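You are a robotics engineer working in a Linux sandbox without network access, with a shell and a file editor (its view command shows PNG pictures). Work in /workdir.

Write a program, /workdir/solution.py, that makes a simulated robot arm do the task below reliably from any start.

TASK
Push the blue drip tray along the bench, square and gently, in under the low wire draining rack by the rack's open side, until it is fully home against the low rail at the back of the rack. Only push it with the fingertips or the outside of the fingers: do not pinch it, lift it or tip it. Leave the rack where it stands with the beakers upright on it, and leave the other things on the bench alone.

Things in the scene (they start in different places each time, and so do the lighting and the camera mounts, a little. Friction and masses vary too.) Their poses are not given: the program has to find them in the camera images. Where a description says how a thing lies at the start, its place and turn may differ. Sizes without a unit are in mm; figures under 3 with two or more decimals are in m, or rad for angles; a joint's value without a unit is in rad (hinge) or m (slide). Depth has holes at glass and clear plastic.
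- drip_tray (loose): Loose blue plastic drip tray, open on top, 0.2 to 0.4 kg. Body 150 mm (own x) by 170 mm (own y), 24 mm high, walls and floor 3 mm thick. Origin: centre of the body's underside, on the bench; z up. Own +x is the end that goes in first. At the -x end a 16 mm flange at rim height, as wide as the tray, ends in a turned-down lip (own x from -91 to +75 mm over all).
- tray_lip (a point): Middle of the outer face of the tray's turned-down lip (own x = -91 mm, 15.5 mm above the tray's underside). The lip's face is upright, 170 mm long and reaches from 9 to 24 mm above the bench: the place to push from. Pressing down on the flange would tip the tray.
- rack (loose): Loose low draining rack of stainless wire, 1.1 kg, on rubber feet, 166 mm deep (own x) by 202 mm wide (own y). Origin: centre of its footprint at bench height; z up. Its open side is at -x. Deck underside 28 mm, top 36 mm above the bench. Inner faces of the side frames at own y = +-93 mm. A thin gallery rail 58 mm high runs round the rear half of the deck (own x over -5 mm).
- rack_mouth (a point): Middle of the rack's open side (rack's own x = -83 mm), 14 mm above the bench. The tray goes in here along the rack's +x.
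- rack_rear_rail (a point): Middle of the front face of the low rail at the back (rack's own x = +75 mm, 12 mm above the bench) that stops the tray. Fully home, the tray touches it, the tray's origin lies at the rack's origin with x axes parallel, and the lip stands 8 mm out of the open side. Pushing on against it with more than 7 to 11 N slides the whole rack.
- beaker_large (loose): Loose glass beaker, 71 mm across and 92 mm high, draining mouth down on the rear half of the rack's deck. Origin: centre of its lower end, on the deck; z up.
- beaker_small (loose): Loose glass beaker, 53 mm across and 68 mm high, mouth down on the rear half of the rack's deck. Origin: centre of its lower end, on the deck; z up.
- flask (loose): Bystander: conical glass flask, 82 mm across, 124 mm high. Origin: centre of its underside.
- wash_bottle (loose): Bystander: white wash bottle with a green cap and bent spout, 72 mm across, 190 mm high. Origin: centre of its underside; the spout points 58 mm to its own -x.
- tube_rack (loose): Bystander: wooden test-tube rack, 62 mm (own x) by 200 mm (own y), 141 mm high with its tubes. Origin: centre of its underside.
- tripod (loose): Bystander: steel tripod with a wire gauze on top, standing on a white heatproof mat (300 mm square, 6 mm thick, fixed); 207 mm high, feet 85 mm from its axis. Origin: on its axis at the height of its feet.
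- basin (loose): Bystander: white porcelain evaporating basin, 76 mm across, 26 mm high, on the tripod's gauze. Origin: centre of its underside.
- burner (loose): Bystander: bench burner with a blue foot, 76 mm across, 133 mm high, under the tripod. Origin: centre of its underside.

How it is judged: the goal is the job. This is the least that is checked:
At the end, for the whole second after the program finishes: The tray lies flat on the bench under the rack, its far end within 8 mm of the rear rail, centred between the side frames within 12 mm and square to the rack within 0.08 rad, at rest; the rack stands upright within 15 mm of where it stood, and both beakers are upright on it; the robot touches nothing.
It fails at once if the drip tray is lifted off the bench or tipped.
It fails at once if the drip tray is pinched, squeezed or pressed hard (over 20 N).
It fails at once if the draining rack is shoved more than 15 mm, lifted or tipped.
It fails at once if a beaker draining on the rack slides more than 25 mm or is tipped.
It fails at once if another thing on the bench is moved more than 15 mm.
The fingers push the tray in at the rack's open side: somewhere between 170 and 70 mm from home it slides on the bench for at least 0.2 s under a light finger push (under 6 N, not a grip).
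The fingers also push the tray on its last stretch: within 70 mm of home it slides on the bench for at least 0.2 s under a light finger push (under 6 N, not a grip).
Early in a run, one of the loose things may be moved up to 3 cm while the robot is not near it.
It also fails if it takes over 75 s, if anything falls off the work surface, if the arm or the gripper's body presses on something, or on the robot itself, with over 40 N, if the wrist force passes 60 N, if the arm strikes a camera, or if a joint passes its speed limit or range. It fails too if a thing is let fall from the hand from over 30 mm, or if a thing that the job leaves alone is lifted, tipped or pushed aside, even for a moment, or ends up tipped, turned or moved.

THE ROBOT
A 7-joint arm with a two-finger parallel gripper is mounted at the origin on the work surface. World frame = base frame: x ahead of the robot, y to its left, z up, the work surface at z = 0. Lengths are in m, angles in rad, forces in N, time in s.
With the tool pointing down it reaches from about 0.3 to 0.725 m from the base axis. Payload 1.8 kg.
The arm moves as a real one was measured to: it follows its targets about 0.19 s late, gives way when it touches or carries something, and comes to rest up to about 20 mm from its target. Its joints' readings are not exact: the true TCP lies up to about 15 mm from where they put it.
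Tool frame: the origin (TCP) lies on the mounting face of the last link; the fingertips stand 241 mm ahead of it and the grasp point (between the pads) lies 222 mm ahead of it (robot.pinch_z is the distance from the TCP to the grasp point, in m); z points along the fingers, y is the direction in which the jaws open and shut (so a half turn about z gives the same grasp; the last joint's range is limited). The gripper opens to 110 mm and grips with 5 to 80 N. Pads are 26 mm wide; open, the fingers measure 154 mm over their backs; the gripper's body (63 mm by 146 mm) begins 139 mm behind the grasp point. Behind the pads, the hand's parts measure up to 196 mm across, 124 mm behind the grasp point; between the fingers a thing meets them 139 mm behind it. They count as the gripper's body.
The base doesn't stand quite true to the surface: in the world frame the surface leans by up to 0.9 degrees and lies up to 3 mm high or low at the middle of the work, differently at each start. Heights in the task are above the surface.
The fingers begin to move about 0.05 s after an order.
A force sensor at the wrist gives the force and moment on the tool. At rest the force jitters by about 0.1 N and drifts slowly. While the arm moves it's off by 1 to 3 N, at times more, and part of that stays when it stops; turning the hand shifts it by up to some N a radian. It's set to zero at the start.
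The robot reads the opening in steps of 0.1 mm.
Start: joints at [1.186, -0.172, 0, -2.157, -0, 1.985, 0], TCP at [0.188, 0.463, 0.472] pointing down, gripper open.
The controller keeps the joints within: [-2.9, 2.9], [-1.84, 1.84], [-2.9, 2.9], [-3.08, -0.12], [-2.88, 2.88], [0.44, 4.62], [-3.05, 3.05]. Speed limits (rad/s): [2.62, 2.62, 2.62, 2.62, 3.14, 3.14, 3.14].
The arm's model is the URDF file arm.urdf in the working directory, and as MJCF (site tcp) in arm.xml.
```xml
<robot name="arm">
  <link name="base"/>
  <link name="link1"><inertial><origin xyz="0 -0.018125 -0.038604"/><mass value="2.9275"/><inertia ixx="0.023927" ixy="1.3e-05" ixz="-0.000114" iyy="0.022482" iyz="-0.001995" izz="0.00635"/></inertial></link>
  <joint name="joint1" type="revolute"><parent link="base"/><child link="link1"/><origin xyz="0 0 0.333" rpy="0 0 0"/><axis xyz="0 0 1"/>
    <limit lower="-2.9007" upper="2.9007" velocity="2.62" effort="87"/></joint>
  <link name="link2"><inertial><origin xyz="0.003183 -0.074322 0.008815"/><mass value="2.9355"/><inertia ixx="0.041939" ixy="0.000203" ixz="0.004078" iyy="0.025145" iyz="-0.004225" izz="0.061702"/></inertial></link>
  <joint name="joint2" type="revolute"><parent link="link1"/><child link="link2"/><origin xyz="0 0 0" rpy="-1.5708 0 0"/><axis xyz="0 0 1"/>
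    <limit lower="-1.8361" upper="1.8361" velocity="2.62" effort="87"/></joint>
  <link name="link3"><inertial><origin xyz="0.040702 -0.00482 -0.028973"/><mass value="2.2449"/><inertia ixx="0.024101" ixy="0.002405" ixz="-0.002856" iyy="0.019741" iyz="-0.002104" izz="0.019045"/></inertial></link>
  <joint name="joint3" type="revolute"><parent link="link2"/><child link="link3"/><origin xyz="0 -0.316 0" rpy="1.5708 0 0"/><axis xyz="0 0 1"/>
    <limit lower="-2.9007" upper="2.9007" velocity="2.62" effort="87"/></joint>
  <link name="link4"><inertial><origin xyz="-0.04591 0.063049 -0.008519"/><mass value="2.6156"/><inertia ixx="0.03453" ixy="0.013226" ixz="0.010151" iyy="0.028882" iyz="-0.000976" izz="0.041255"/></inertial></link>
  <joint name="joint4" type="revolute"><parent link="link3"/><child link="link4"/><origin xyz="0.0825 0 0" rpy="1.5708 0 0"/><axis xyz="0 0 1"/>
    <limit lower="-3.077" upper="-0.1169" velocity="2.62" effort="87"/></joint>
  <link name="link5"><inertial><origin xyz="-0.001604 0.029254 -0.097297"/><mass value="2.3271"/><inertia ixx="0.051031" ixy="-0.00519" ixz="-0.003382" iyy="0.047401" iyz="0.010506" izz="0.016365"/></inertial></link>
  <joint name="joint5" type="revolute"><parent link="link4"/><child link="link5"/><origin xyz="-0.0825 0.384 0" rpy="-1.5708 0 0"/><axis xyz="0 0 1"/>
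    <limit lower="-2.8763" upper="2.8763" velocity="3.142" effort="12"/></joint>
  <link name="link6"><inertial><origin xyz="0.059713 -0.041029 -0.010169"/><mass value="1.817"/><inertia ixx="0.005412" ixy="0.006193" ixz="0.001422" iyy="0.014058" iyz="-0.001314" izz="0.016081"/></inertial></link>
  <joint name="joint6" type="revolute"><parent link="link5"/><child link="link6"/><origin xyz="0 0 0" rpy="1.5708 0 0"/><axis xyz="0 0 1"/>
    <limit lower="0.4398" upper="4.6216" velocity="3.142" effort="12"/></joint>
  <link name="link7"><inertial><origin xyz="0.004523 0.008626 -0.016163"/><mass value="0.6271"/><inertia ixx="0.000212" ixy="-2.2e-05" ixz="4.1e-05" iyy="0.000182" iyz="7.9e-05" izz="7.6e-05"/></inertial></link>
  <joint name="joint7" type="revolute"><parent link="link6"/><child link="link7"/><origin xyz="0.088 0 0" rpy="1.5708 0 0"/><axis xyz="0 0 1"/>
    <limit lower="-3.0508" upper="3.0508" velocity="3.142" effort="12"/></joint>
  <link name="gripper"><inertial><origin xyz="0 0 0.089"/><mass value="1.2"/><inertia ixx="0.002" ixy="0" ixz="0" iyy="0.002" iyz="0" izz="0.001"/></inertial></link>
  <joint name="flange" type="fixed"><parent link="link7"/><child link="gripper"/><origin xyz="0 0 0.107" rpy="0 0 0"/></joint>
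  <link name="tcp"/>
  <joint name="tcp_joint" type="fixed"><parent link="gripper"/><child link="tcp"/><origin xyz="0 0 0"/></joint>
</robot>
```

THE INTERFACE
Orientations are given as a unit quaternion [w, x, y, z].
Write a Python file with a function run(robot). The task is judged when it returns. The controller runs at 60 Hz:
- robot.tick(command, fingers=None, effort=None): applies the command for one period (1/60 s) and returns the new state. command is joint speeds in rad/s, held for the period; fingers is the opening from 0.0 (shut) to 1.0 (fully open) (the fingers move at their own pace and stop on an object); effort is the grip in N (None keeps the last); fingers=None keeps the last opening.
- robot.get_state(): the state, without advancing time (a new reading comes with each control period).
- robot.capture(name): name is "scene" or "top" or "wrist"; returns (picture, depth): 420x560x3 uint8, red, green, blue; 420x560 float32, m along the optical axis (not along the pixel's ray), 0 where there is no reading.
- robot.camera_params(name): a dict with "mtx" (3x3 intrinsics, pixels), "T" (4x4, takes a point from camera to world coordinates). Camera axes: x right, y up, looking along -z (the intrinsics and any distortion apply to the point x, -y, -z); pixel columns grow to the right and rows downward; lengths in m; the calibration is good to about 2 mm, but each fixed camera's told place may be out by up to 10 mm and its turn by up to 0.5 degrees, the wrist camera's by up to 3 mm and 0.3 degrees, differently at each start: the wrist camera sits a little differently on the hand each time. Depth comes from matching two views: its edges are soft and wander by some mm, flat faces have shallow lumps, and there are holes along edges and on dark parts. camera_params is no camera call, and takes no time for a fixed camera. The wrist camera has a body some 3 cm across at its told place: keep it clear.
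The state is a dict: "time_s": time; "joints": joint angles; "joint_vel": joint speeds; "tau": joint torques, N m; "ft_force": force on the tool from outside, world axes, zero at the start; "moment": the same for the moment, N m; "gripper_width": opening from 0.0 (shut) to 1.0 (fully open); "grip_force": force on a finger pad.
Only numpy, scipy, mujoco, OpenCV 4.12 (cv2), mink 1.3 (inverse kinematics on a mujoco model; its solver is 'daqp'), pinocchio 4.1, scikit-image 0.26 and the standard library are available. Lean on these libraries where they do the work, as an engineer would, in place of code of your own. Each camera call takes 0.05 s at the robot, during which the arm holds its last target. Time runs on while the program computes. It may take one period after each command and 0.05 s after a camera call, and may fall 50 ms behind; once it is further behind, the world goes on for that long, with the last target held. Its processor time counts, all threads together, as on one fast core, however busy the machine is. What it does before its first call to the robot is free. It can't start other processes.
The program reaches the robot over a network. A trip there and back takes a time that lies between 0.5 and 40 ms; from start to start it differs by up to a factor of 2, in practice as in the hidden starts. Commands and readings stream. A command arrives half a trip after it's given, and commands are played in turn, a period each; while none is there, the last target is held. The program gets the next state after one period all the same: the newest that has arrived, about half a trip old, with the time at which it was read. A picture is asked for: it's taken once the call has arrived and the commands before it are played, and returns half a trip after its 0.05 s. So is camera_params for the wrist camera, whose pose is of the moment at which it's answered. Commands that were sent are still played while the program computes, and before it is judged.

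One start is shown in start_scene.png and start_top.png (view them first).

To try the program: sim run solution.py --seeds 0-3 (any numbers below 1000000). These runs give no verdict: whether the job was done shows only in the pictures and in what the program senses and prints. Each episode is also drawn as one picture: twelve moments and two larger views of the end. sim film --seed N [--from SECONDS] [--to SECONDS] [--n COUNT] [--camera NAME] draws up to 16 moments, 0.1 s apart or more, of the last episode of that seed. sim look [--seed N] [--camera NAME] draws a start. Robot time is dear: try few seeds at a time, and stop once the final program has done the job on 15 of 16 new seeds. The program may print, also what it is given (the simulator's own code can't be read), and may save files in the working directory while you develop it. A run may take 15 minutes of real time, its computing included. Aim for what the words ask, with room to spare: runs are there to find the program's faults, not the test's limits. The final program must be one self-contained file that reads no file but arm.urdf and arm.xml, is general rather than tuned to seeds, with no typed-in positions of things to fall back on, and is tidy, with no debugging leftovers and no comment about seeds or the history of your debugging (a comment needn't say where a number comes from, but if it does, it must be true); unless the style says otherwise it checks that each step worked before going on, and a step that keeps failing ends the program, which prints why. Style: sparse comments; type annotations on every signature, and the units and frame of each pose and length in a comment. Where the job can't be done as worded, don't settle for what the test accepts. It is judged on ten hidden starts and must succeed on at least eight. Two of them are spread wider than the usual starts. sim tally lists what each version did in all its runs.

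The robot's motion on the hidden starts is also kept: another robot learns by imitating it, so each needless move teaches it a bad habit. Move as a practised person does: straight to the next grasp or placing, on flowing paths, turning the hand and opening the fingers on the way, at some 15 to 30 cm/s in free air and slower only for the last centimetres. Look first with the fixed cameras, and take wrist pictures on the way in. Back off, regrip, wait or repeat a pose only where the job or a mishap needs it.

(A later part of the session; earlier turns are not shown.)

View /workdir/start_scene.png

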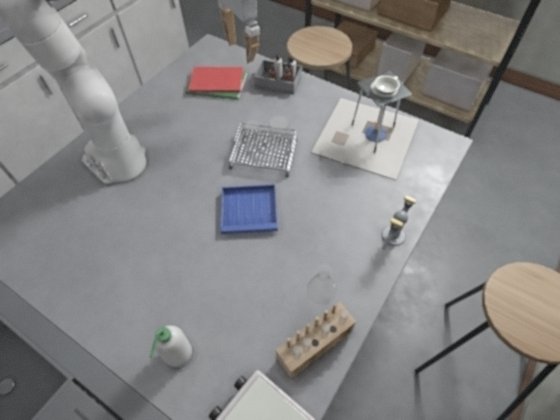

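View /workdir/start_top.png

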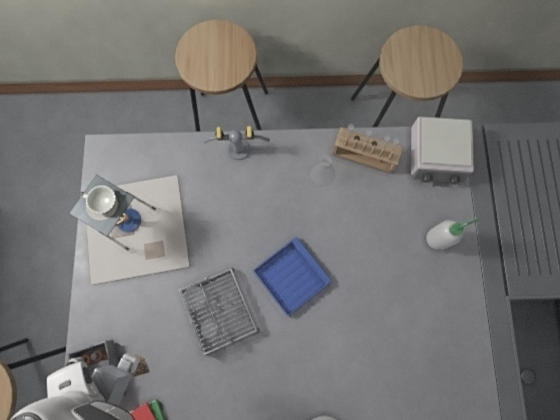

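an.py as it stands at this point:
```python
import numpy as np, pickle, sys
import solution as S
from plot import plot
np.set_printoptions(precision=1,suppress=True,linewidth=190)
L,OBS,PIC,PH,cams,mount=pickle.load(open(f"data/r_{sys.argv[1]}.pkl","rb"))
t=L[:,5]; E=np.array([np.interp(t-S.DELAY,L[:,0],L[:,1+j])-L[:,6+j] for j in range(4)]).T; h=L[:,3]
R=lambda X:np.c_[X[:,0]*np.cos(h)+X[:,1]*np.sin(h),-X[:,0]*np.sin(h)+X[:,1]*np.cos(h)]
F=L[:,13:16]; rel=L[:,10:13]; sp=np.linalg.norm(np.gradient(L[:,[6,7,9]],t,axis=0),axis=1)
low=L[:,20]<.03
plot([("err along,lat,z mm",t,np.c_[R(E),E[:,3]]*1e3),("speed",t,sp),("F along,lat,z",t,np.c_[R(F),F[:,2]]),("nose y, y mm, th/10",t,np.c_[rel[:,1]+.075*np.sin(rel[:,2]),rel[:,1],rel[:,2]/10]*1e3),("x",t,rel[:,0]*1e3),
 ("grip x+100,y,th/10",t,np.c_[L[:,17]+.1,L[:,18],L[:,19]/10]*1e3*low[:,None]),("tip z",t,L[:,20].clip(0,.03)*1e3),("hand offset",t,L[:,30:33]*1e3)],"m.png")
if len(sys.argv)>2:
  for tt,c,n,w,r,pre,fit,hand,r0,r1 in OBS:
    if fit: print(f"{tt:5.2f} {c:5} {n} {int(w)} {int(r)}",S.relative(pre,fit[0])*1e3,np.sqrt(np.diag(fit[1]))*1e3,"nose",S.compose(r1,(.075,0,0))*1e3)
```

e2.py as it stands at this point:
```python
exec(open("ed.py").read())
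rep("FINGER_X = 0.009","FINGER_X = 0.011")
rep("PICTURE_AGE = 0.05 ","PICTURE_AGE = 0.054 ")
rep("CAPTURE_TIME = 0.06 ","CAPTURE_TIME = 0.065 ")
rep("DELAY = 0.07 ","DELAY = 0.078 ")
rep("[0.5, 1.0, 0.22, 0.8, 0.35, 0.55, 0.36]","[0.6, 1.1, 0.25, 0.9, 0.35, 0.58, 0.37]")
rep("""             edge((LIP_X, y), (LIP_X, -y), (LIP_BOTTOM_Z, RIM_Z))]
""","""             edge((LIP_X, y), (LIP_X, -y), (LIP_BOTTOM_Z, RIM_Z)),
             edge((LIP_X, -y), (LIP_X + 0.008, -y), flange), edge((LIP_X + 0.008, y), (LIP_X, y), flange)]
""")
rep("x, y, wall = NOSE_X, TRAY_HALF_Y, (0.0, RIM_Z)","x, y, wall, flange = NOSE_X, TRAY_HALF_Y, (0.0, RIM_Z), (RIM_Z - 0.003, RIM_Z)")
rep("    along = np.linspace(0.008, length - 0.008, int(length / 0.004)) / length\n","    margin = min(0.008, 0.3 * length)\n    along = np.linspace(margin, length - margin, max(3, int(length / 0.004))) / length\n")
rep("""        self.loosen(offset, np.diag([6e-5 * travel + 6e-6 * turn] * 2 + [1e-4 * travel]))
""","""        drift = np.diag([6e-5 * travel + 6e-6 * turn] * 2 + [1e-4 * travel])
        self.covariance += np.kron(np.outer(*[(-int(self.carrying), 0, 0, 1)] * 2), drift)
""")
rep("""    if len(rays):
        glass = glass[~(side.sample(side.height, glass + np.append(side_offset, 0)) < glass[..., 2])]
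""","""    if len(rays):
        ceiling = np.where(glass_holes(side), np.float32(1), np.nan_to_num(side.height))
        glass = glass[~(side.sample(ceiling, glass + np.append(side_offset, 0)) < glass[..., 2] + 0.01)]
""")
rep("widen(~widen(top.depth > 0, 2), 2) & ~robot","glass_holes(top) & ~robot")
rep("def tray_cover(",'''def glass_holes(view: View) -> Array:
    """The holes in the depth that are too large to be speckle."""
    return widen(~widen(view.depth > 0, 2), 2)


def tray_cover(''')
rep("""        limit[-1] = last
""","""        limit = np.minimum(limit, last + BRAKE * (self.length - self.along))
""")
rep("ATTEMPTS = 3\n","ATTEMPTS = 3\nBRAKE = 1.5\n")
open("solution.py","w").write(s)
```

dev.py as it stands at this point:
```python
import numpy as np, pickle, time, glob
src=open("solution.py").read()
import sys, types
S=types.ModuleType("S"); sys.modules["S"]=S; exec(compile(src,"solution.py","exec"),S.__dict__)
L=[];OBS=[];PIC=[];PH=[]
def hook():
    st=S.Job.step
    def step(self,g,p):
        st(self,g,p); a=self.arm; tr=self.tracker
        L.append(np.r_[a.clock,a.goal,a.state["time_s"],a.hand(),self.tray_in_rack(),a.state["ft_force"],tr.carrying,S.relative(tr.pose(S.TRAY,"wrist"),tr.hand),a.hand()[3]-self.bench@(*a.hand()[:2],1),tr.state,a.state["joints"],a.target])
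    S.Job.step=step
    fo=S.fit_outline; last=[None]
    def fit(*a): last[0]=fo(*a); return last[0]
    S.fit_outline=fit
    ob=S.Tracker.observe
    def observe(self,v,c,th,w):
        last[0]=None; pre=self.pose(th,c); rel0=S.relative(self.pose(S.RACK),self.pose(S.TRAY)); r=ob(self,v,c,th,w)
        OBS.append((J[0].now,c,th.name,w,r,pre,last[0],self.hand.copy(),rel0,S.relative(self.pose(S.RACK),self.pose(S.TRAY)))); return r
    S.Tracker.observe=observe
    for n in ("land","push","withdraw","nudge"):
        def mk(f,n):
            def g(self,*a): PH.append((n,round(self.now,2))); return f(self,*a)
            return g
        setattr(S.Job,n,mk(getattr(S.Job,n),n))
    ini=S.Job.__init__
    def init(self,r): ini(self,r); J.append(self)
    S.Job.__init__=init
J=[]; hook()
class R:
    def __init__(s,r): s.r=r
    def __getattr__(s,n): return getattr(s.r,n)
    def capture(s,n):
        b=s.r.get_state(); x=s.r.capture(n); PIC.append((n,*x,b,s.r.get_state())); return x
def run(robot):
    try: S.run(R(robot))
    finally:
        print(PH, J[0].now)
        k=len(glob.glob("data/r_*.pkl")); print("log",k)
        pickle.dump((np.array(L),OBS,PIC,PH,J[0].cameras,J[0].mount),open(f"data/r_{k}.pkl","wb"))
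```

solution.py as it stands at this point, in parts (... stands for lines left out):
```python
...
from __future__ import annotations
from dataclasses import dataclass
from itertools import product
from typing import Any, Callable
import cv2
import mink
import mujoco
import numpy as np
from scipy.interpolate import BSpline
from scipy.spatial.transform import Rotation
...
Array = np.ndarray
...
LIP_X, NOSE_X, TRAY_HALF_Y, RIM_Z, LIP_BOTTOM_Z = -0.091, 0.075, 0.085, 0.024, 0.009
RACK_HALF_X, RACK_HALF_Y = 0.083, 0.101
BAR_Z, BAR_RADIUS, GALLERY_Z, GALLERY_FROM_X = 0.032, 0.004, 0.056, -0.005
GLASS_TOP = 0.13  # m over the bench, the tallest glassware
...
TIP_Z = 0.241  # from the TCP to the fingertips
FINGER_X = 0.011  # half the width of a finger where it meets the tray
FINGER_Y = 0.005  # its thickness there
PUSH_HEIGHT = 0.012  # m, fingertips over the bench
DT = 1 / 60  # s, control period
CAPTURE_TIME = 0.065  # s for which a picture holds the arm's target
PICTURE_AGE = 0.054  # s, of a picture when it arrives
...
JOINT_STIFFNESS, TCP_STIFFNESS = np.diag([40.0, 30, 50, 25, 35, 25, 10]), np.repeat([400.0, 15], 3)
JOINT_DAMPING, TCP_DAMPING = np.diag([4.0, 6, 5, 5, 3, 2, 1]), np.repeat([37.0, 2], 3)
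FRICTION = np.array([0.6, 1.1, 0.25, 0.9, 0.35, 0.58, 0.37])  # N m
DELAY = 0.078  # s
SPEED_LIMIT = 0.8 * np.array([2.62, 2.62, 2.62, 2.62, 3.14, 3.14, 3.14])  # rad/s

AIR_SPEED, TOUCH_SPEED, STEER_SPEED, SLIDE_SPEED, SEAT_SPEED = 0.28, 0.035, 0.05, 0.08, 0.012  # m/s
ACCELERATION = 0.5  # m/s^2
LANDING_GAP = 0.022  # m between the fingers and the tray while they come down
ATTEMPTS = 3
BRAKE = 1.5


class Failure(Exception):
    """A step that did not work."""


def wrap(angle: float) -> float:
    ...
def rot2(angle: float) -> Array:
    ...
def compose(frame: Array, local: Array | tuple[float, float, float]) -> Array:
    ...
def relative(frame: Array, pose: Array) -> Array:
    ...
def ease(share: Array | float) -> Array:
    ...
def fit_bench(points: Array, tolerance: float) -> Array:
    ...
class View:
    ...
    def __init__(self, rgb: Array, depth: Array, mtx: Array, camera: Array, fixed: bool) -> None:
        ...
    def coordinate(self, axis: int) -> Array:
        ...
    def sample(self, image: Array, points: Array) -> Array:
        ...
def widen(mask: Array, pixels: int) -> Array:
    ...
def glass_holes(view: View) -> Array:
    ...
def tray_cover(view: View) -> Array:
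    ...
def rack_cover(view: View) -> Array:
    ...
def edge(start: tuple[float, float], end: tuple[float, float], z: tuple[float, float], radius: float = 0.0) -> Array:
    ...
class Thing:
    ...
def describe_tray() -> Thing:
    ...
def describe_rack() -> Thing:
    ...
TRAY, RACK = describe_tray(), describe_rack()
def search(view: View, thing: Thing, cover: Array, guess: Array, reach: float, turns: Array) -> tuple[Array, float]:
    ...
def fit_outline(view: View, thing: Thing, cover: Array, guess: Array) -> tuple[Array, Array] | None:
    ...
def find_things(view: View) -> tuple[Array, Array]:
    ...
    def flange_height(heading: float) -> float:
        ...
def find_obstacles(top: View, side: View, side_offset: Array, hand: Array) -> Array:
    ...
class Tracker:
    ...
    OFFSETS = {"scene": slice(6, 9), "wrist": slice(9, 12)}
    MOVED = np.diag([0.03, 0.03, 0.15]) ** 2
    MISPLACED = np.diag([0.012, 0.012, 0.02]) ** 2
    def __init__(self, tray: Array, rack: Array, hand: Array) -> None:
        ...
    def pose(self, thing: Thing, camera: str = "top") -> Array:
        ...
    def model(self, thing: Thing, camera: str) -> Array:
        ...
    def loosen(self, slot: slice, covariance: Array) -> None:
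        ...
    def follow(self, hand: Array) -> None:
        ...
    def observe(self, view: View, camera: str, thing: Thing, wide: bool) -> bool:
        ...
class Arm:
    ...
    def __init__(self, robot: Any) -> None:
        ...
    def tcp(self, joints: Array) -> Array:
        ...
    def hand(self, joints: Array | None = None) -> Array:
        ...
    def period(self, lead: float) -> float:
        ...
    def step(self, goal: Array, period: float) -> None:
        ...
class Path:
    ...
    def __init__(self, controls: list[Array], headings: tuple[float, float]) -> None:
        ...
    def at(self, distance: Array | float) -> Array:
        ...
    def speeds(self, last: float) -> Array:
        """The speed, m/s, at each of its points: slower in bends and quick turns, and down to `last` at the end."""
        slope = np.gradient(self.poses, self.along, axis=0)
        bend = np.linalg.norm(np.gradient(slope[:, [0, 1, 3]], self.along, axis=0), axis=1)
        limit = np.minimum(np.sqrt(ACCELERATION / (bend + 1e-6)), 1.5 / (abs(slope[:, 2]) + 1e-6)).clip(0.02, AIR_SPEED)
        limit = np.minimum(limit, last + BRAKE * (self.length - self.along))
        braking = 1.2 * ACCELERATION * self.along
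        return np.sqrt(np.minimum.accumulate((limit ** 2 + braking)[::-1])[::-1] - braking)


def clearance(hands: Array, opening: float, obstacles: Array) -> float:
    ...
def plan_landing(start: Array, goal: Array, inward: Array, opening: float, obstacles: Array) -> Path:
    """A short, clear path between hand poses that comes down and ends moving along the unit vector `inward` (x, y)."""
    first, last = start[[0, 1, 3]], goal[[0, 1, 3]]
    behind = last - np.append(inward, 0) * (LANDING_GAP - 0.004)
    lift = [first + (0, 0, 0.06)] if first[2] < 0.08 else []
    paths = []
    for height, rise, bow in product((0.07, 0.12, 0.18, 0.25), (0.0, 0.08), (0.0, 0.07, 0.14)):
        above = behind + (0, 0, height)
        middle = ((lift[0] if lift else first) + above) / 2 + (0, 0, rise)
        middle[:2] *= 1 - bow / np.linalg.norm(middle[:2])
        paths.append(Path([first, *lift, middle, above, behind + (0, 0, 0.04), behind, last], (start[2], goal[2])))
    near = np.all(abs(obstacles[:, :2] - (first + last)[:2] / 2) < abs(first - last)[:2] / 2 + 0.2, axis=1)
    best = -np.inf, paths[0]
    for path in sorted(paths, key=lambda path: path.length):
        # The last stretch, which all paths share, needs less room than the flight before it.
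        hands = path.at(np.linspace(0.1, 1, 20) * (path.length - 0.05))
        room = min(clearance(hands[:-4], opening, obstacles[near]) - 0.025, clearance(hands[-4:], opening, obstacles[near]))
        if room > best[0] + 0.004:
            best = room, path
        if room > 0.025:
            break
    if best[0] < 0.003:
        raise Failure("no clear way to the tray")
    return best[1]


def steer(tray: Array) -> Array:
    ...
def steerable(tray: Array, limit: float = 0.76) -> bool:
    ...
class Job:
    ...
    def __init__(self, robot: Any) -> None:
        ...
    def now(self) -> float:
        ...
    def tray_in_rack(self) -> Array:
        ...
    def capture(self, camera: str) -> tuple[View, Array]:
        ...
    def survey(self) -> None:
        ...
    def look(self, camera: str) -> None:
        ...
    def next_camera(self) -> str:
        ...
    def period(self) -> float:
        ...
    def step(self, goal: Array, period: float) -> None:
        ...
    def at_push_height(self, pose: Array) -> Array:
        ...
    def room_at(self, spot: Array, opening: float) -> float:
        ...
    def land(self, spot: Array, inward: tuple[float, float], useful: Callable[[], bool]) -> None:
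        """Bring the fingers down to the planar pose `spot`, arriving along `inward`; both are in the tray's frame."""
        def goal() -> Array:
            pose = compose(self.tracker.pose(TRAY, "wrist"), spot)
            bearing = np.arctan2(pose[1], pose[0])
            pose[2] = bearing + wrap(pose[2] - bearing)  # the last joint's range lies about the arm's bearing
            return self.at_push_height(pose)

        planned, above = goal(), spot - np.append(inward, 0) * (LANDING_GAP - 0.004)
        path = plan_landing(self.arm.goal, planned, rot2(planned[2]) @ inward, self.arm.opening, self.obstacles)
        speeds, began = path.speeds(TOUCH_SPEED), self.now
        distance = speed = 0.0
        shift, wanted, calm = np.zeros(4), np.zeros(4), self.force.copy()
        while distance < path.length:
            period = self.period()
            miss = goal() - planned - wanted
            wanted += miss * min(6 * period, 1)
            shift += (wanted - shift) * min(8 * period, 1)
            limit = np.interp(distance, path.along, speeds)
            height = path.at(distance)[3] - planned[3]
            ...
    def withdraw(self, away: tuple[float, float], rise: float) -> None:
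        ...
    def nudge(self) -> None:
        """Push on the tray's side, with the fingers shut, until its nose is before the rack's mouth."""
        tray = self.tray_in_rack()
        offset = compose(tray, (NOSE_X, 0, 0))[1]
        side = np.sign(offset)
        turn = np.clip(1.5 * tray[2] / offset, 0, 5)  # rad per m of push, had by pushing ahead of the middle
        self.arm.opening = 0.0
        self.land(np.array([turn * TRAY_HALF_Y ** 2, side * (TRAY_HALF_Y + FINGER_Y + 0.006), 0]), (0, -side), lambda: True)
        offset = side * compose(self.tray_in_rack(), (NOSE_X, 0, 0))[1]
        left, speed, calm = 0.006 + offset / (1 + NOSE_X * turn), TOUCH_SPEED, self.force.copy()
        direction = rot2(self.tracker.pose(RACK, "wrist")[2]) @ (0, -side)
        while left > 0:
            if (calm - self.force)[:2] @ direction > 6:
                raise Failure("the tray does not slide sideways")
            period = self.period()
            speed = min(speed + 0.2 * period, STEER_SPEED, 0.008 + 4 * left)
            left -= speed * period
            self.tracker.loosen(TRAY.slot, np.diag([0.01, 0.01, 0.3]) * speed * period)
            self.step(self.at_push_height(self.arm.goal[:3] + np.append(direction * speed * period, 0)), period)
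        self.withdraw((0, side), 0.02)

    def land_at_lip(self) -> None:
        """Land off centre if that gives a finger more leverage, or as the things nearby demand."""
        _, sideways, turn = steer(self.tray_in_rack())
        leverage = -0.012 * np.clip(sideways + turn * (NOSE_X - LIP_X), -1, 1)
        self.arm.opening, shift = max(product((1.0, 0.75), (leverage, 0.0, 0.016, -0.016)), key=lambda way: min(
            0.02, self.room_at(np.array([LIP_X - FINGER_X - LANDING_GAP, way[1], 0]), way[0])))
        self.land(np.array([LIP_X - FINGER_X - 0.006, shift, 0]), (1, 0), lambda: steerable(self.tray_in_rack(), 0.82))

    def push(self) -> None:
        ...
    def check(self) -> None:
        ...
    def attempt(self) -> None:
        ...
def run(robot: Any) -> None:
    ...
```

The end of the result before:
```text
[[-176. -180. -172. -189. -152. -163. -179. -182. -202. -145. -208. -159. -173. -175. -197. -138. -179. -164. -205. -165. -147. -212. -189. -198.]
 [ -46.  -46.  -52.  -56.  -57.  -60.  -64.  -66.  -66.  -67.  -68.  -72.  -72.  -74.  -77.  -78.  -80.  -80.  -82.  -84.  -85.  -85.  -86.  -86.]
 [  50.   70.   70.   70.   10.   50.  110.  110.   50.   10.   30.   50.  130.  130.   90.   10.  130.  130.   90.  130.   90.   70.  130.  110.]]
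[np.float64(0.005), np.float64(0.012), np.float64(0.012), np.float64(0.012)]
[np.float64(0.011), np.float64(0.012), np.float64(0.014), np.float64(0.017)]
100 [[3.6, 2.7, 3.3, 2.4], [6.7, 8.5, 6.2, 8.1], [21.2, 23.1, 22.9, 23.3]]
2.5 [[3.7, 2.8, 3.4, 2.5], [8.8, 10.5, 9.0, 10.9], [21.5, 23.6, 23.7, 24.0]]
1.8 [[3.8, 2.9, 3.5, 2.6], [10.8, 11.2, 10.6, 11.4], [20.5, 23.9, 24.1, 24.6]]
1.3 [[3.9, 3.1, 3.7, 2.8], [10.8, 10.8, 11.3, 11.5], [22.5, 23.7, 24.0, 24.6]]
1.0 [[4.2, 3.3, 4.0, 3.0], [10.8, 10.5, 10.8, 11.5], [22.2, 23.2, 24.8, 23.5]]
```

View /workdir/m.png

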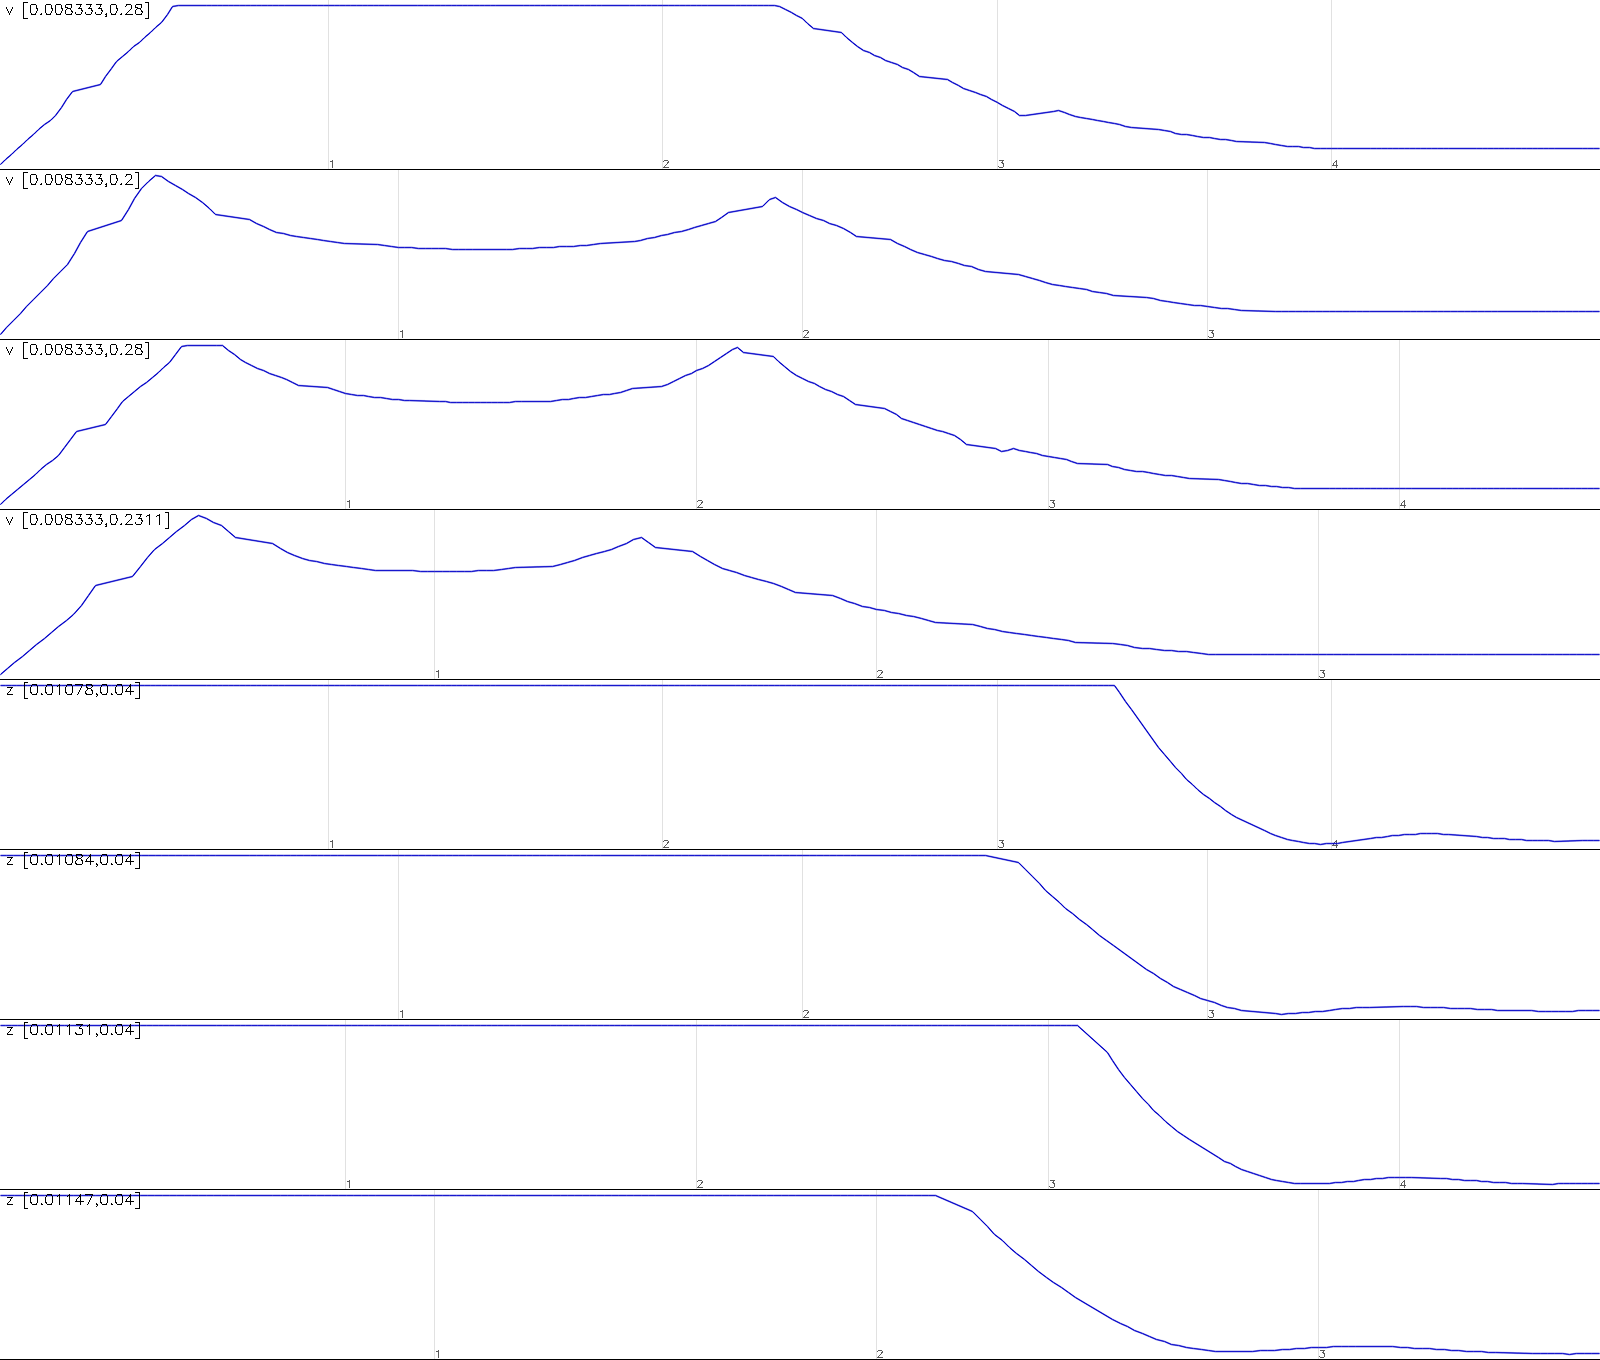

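```bash
cd /workdir; cat > e3.py <<'E'
exec(open("ed.py").read())
rep("""        limit = np.minimum(limit, last + BRAKE * (self.length - self.along))
""","""        limit[-1] = last
""")
rep("BRAKE = 1.5\n","")
rep("1.5 / (abs(slope[:, 2]) + 1e-6))","1.6 / (abs(slope[:, 2]).max() + 1e-6))")
rep("            limit = np.interp(distance, path.along, speeds)\n","            limit = min(np.interp(distance, path.along, speeds), TOUCH_SPEED + 1.6 * (path.length - distance))\n")
rep("LANDING_GAP = 0.022  # m between the fingers and the tray while they come down","LANDING_GAP, STANDOFF = 0.019, 0.005  # m between fingers and tray: while they come down, and as the push begins")
s=s.replace("(LANDING_GAP - 0.004)","(LANDING_GAP - STANDOFF)").replace("FINGER_Y + 0.006","FINGER_Y + STANDOFF").replace("FINGER_X - 0.006","FINGER_X - STANDOFF").replace("= 0.006 + offset","= STANDOFF + offset")
between("        self.arm.opening, shift = max(","        self.land(np.array([LIP_X",'''
        def merit(way: tuple[float, float]) -> float:
            room = self.room_at(np.array([LIP_X - FINGER_X - LANDING_GAP, way[1], 0]), way[0])
            return min(room, 0.018) + 0.016 * way[0]

        self.arm.opening, shift = max(product((1.0, 0.75), (leverage, 0.0, 0.016, -0.016)), key=merit)
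''')
open("solution.py","w").write(s)
E
python e3.py; cat > sm.py <<'E'
import numpy as np, pickle, sys
import solution as S
for k in range(int(sys.argv[1]),int(sys.argv[-1])+1):
    L,OBS,PIC,PH,cams,mount=pickle.load(open(f"data/r_{k}.pkl","rb"))
    t=L[:,5]; rel=L[:,10:13]; ny=rel[:,1]+.075*np.sin(rel[:,2]); nx=rel[:,0]+.075*np.cos(rel[:,2]); i=np.argmax(nx>-.085); c=np.argmax(L[:,16]>0)
    W=[o for o in OBS if o[1]=="wrist" and o[2]=="rack" and o[4] and o[0]>t[i]][:3]
    corr=sum(S.compose(o[9],(.075,0,0))-S.compose(o[8],(.075,0,0)) for o in W)*1e3 if W else np.zeros(3)
    jumps=[(round(o[0],2),o[1],o[2],(S.relative(o[5],o[6][0])*1e3).round().tolist()) for o in OBS if o[0]>.5 and o[4] and np.abs((o[9]-o[8])*[1,1,.1]).max()>.005]
    j=np.argmax(L[:,20]<.028); e=np.argmax(rel[:,0]>-.002)
    print(k,"start x %.0f ny %.0f th %.2f | entry ny %.1f th %.3f | late corr %s | tipz %.1f..%.1f gap %.0f gripx %.1f gy %.0f..%.0f | early rack look %d"%(rel[c,0]*1e3,ny[c]*1e3,rel[c,2],ny[i]*1e3,rel[i,2],corr.round(1),L[j:e,20].min()*1e3,L[c:e,20].max()*1e3,(-L[j,17]-.102)*1e3,L[i,17]*1e3,L[c,18]*1e3,L[i,18]*1e3,sum(o[1]=="wrist" and o[2]=="rack" and o[4] and o[0]<t[c] for o in OBS)),jumps)
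E
for s in 9 11 14; do sim run dev.py --seeds $s-$s; done; python sm.py 1 3; python an.py 1
```

View /workdir/m.png

```text
seed 9: ran (10.94 s)
  peaks (forces smoothed over 0.04 s; joint_speed as a share of its limit): {'wrist_N': 5.07, 'joint_speed': 0.54}
  printed:
    The tray is home: -0.5 mm from the rail, 1.0 mm off centre, turned -0.002 rad.
    [('land', 0.12), ('push', 3.83), ('withdraw', 8.79)] 9.6333
    log 1
seed 9 drawn, picture: /workdir/pics/film_19_9.png
1 run
seed 11: ran (10.81 s, 0.06 s of it while the program computed)
  peaks (forces smoothed over 0.04 s; joint_speed as a share of its limit): {'wrist_N': 4.83, 'joint_speed': 0.48}
  printed:
    The tray is home: -0.3 mm from the rail, 1.4 mm off centre, turned -0.001 rad.
    [('land', 0.13), ('push', 3.26), ('withdraw', 8.65)] 9.4917
    log 2
seed 11 drawn, picture: /workdir/pics/film_20_11.png
1 run
seed 14: ran (11.02 s, 0.06 s of it while the program computed)
  peaks (forces smoothed over 0.04 s; joint_speed as a share of its limit): {'wrist_N': 4.23, 'joint_speed': 0.47}
  printed:
    The tray is home: -0.6 mm from the rail, 0.7 mm off centre, turned -0.004 rad.
    [('land', 0.12), ('push', 3.95), ('withdraw', 8.93)] 9.7083
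    log 3
seed 14 drawn, picture: /workdir/pics/film_21_14.png
1 run
1 start x -237 ny 45 th 0.26 | entry ny 0.0 th -0.044 | late corr [-0.2  2.3  3.3] | tipz 10.1..12.4 gap 18 gripx -103.9 gy 15..13 | early rack look 1 []
2 start x -253 ny 5 th -0.24 | entry ny 0.0 th -0.036 | late corr [-3.9  3.9 -0.1] | tipz 11.2..13.1 gap 20 gripx -102.6 gy 1..1 | early rack look 0 []
3 start x -236 ny 16 th 0.12 | entry ny -1.9 th 0.004 | late corr [-0.4  1.3  6.6] | tipz 10.0..12.6 gap 21 gripx -103.1 gy 13..12 | early rack look 0 []
```

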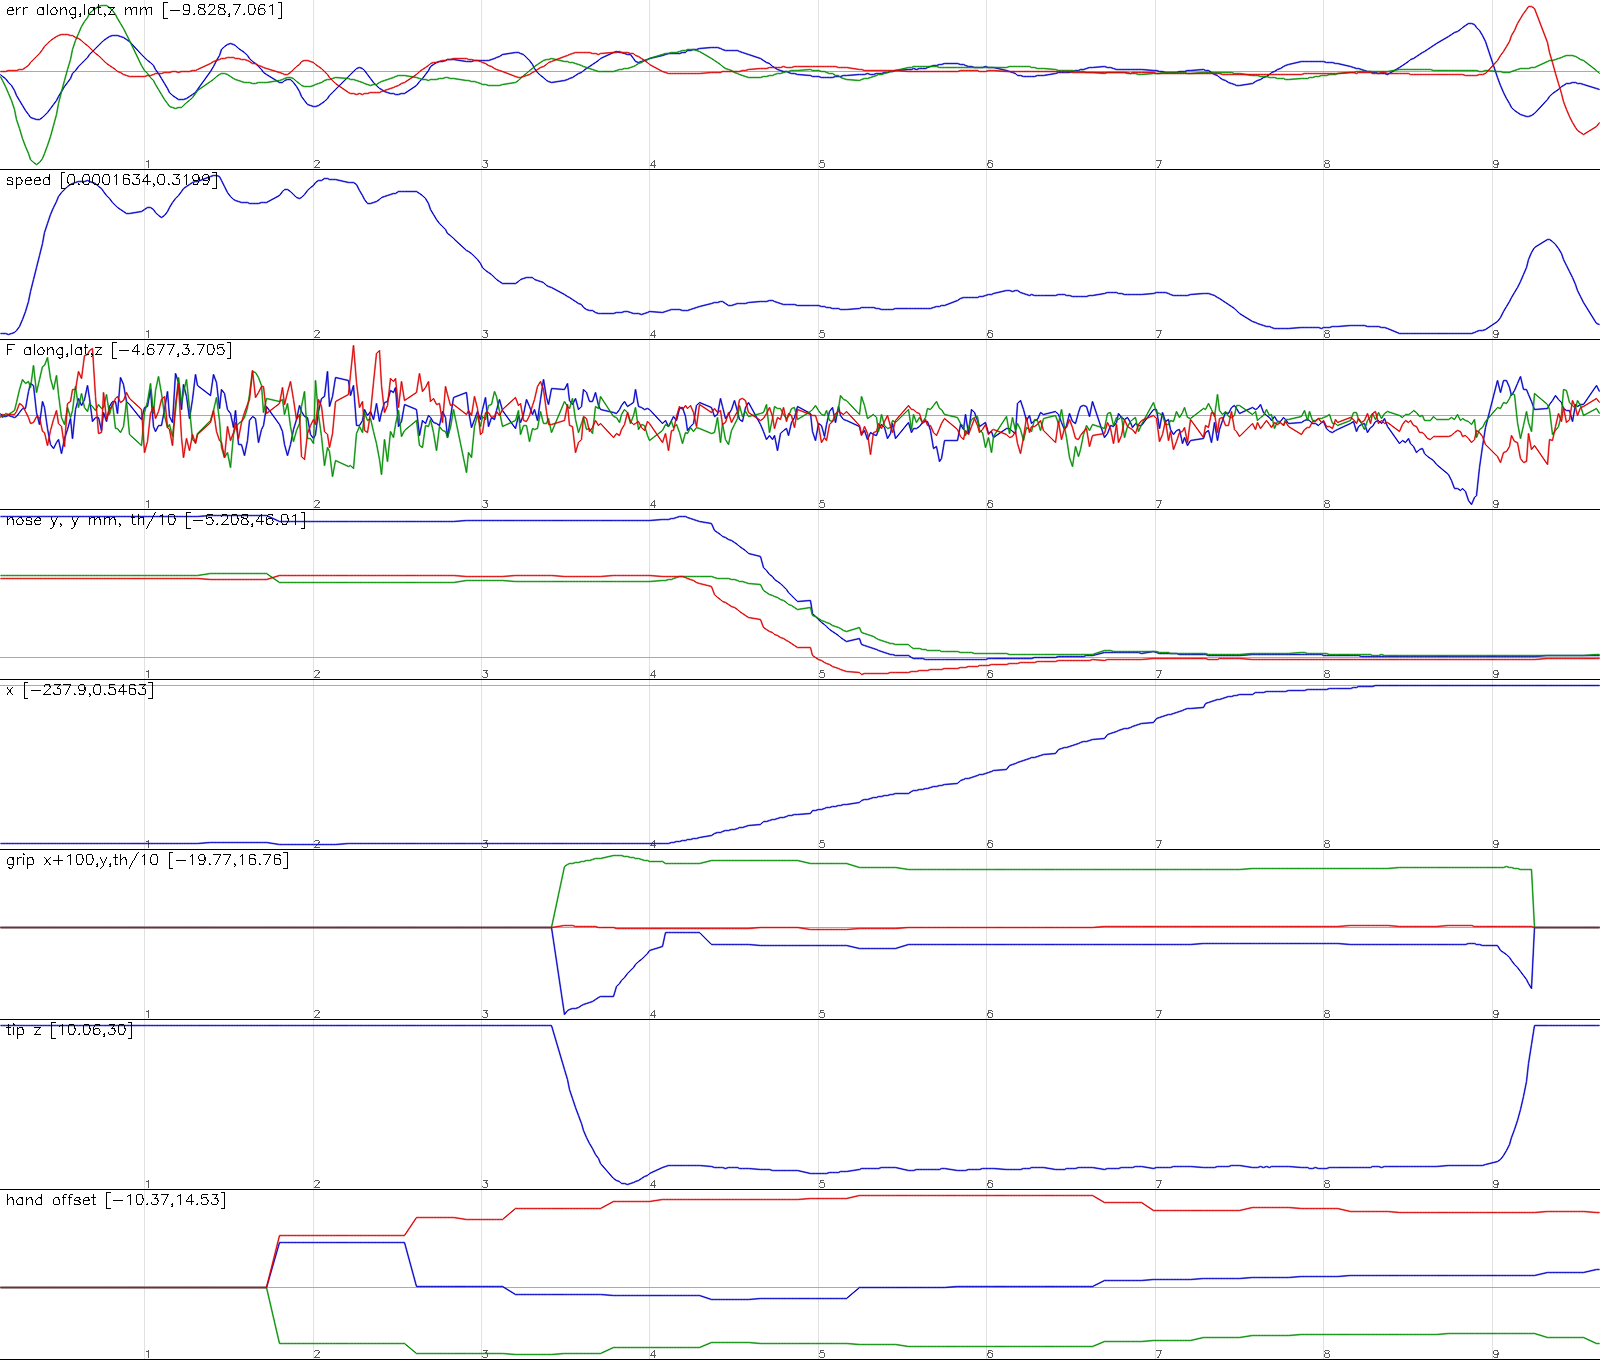

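```bash
cd /workdir; sim run dev.py --seeds 1-2 | grep -v -e "log" -e drawn -e "^1 run"; for s in 7 12 13; do sim run dev.py --seeds $s-$s | grep -v -e drawn -e "^1 run"; done; ls data/r_*; python sm.py 1 $(($(ls data/r_* | wc -l)-1)); python an.py 2 v | head -60
```

```text
seed 1: ran (11.28 s, 0.06 s of it while the program computed)
  peaks (forces smoothed over 0.04 s; joint_speed as a share of its limit): {'wrist_N': 4.5, 'joint_speed': 0.48}
  printed:
    The tray is home: -0.1 mm from the rail, 1.3 mm off centre, turned 0.001 rad.
    [('land', 0.12), ('push', 4.04), ('withdraw', 9.19)] 9.975
seed 2: ran (10.98 s)
  peaks (forces smoothed over 0.04 s; joint_speed as a share of its limit): {'wrist_N': 4.01, 'joint_speed': 0.42}
  printed:
    The tray is home: -0.1 mm from the rail, 0.8 mm off centre, turned -0.007 rad.
    [('land', 0.13), ('push', 3.9), ('withdraw', 8.85)] 9.6667
2 run
seed 7: ran (11.22 s)
  peaks (forces smoothed over 0.04 s; joint_speed as a share of its limit): {'wrist_N': 3.88, 'joint_speed': 0.5}
  printed:
    The tray is home: -0.3 mm from the rail, 0.7 mm off centre, turned 0.003 rad.
    [('land', 0.13), ('push', 4.03), ('withdraw', 9.08)] 9.9083
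    log 6
seed 12: ran (10.02 s, 0.05 s of it while the program computed)
  peaks (forces smoothed over 0.04 s; joint_speed as a share of its limit): {'wrist_N': 4.81, 'joint_speed': 0.46}
  printed:
    The tray is home: 0.1 mm from the rail, 1.8 mm off centre, turned 0.002 rad.
    [('land', 0.12), ('push', 2.88), ('withdraw', 7.93)] 8.7167
    log 7
seed 13: ran (11.54 s, 0.05 s of it while the program computed)
  peaks (forces smoothed over 0.04 s; joint_speed as a share of its limit): {'wrist_N': 4.13, 'joint_speed': 0.49}
  printed:
    The tray is home: -0.2 mm from the rail, 1.3 mm off centre, turned -0.004 rad.
    [('land', 0.12), ('push', 4.03), ('withdraw', 9.41)] 10.2333
    log 8
data/r_0.pkl
data/r_1.pkl
data/r_2.pkl
data/r_3.pkl
data/r_4.pkl
data/r_5.pkl
data/r_6.pkl
data/r_7.pkl
data/r_8.pkl
1 start x -237 ny 45 th 0.26 | entry ny 0.0 th -0.044 | late corr [-0.2  2.3  3.3] | tipz 10.1..12.4 gap 18 gripx -103.9 gy 15..13 | early rack look 1 []
2 start x -253 ny 5 th -0.24 | entry ny 0.0 th -0.036 | late corr [-3.9  3.9 -0.1] | tipz 11.2..13.1 gap 20 gripx -102.6 gy 1..1 | early rack look 0 []
3 start x -236 ny 16 th 0.12 | entry ny -1.9 th 0.004 | late corr [-0.4  1.3  6.6] | tipz 10.0..12.6 gap 21 gripx -103.1 gy 13..12 | early rack look 0 []
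4 start x -248 ny -8 th -0.07 | entry ny -0.3 th -0.008 | late corr [-3.7  1.8  5.7] | tipz 9.6..12.4 gap 20 gripx -103.7 gy -1..-1 | early rack look 0 []
5 start x -240 ny -8 th -0.28 | entry ny 0.6 th -0.050 | late corr [-0.9  3.3 -3. ] | tipz 10.0..12.3 gap 17 gripx -101.5 gy -10..-9 | early rack look 1 []
6 start x -249 ny 39 th 0.20 | entry ny -0.2 th -0.017 | late corr [-1.6 -0.4  1.8] | tipz 9.9..12.8 gap 21 gripx -104.3 gy 15..12 | early rack look 0 []
7 start x -248 ny -34 th -0.25 | entry ny 0.9 th -0.006 | late corr [-1.5  4.9  5.8] | tipz 11.2..12.0 gap 20 gripx -105.1 gy -11..-8 | early rack look 0 []
8 start x -257 ny 4 th -0.33 | entry ny 0.7 th -0.046 | late corr [-2.1  0.4  2.9] | tipz 9.9..12.6 gap 20 gripx -105.0 gy -0..-1 | early rack look 0 []
 0.13 top   tray 1 1 [1.4 1.4 1.4] [ 0.6  0.6 10.1] nose [-178.9    5.1 -238.6]
 0.13 scene tray 1 1 [  8.8  -0.3 -10.4] [0.6 0.6 9.9] nose [-178.8    4.9 -240.6]
 0.13 top   rack 1 1 [ 1.  -0.8 -1.9] [ 0.7  0.7 10.9] nose [-179.8    5.4 -238.8]
 0.13 scene rack 1 1 [ 2.4  1.3 21.3] [ 0.7  0.7 10.2] nose [-180.4    6.  -245.6]
 1.01 wrist tray 1 1 [10.3 26.6 13.5] [ 1.6  1.  14.4] nose [-180.2    6.2 -245.4]
 1.43 top   tray 1 1 [-0.3  0.   4.5] [ 0.6  0.6 10.1] nose [-180.3    6.3 -244. ]
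 1.43 top   rack 1 1 [ -0.5  -0.3 -20.4] [0.7 0.7 9.4] nose [-180.2    4.8 -235.1]
 1.72 wrist tray 1 1 [-1.3 -1.8  2.9] [1.3 0.7 9.3] nose [-180.2    4.8 -234.9]
 2.02 scene tray 1 1 [ 0.1 -0.2 -7.1] [ 0.6  0.6 10.2] nose [-180.2    4.7 -235.9]
 2.02 scene rack 1 1 [ 1.9  0.3 19.9] [0.7 0.7 9.5] nose [-180.4    5.1 -238.8]
 2.31 wrist tray 1 1 [-2.3 -0.5  1.2] [0.5 0.5 6.8] nose [-180.4    5.2 -238.4]
 2.61 top   tray 1 1 [ 0.5 -0.  -3. ] [ 0.7  0.8 11.9] nose [-180.3    5.1 -238.8]
 2.61 top   rack 1 1 [-0.1 -0.6 -9.6] [0.7 0.7 9.3] nose [-180.3    4.8 -236.2]
 2.91 wrist tray 1 1 [-0.9 -0.4 -1.1] [0.4 0.4 6.3] nose [-180.3    4.8 -236.2]
 3.21 scene tray 1 1 [-0.2  0.3  2.9] [0.6 0.6 9.6] nose [-180.3    4.8 -235.8]
 3.21 scene rack 1 1 [ 1.8  0.1 17. ] [0.6 0.6 9.3] nose [-180.4    5.1 -237.5]
 3.51 wrist tray 1 1 [ 1.2 -0.5 -2.8] [0.4 0.4 7.5] nose [-180.4    5.  -237.7]
 3.81 top   tray 0 1 [ 4.8  0.9 11.1] [ 0.8  1.  13.2] nose [-169.1    4.6 -215. ]
 3.81 top   rack 1 1 [-0.5  0.7 -2.2] [ 0.7  0.7 10. ] nose [-169.     4.4 -214.5]
 4.11 wrist tray 0 1 [ 0.9 -0.4 -1.4] [0.4 0.4 7.5] nose [-151.8    1.6 -159.9]
 4.40 scene tray 0 1 [-2.1  0.4  7.2] [ 0.6  0.7 10.9] nose [-138.     1.1 -114.3]
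 4.40 scene rack 1 1 [ 2.4  0.6 13.4] [0.7 0.7 8.9] nose [-138.2    1.2 -115.5]
 4.70 wrist tray 0 1 [ 0.9 -0.2 -4.1] [0.4 0.4 7.5] nose [-123.3    0.4  -85.6]
 5.00 top   tray 0 1 [1.8 1.6 3.2] [ 0.8  1.  14.4] nose [-106.7    0.9  -60.9]
 5.00 top   rack 1 1 [-0.7  0.5 -5.2] [0.7 0.7 9.6] nose [-106.5    0.7  -60.1]
 5.30 wrist tray 0 1 [-0.5 -0.6 -2.6] [0.4 0.4 7.4] nose [-91.9   0.5 -43.6]
 5.60 wrist tray 0 1 [-0.  -0.  -0.4] [0.4 0.4 7.4] nose [-76.7  -0.5 -30.4]
 5.90 wrist tray 0 1 [-0.  -0.1 -2.5] [0.4 0.4 7.5] nose [-56.6  -1.3 -20.9]
 6.20 wrist tray 0 1 [-0.1 -0.1  0.1] [0.4 0.4 7.3] nose [-31.2  -0.4 -12.7]
 6.49 wrist tray 0 1 [ 0.  -0.1 -1.5] [0.5 0.5 8.5] nose [-9.1  0.4 -8.2]
 6.49 wrist rack 0 1 [ 3.4 -3.6 -1.2] [1.6 1.7 6.7] nose [-12.    2.5  -7.5]
 6.79 wrist tray 0 1 [ 0.1 -0.1 -1.2] [0.6 0.6 9.9] nose [12.7  2.1 -5.8]
 6.79 wrist rack 0 1 [ 1.5 -1.7  0.6] [0.7 1.2 6.2] nose [11.8  3.2 -6. ]
 7.08 wrist tray 0 1 [ 0.1 -0.1 -1.1] [ 0.8  0.7 11.2] nose [35.1  1.5 -5.8]
 7.08 wrist rack 0 1 [ 0.1 -0.8  1.8] [0.5 0.6 6. ] nose [35.   2.1 -6.4]
 7.38 wrist tray 0 1 [ 0.1 -0.1 -1. ] [ 1.1  1.  11.9] nose [57.9  0.5 -6.8]
 7.38 wrist rack 0 1 [ 0.8 -0.7 -0.6] [0.4 0.4 5.6] nose [57.4  1.  -6.6]
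 7.68 wrist tray 0 1 [-0.1  0.6  7.9] [ 1.1  1.  11.8] nose [66.3  1.4 -1.8]
 7.68 wrist rack 0 1 [ 0.1 -0.4  0.8] [0.4 0.4 5.3] nose [66.2  1.6 -2. ]
 7.98 wrist tray 0 1 [-0.   0.4  3.8] [ 1.1  1.  11.9] nose [70.1  1.9 -0.3]
 7.98 wrist rack 0 1 [ 0.1 -0.2 -0.6] [0.4 0.4 5.5] nose [70.1  2.  -0.2]
 8.28 wrist tray 0 1 [0.  0.1 1.5] [ 1.4  1.1 12. ] nose [74.6  1.6  0.2]
 8.28 wrist rack 0 1 [-0.1 -0.3  0.3] [0.4 0.5 6.6] nose [74.6  1.7  0.2]
 8.58 wrist tray 0 1 [ 0.  -0.1 -4.9] [ 1.5  1.1 12. ] nose [75.3  1.6  0.4]
 8.58 wrist rack 0 1 [ 0.3 -0.1  1. ] [0.5 0.5 6.9] nose [75.2  1.6  0.2]
 8.88 wrist tray 0 1 [-0.2 -0.2 -5.8] [ 1.5  1.1 12.1] nose [75.3  1.5  0.1]
 8.88 wrist rack 0 1 [-0.  -0.   0.1] [0.5 0.5 6.8] nose [75.3  1.5  0.1]
 9.18 wrist tray 0 1 [ 0.4 -0.4 -4.2] [1.  0.9 7.2] nose [75.4  1.3 -1.5]
 9.18 wrist rack 0 1 [ 0.  -0.  -0.6] [0.4 0.5 6.2] nose [75.4  1.3 -1.4]
 9.47 wrist tray 0 1 [ 0.9 -0.3 -0.7] [1.1 1.  7.4] nose [75.5  1.2 -1.6]
 9.47 wrist rack 0 1 [ 0.8 -0.3 -1.6] [0.5 0.5 6. ] nose [75.3  1.3 -1.4]
```

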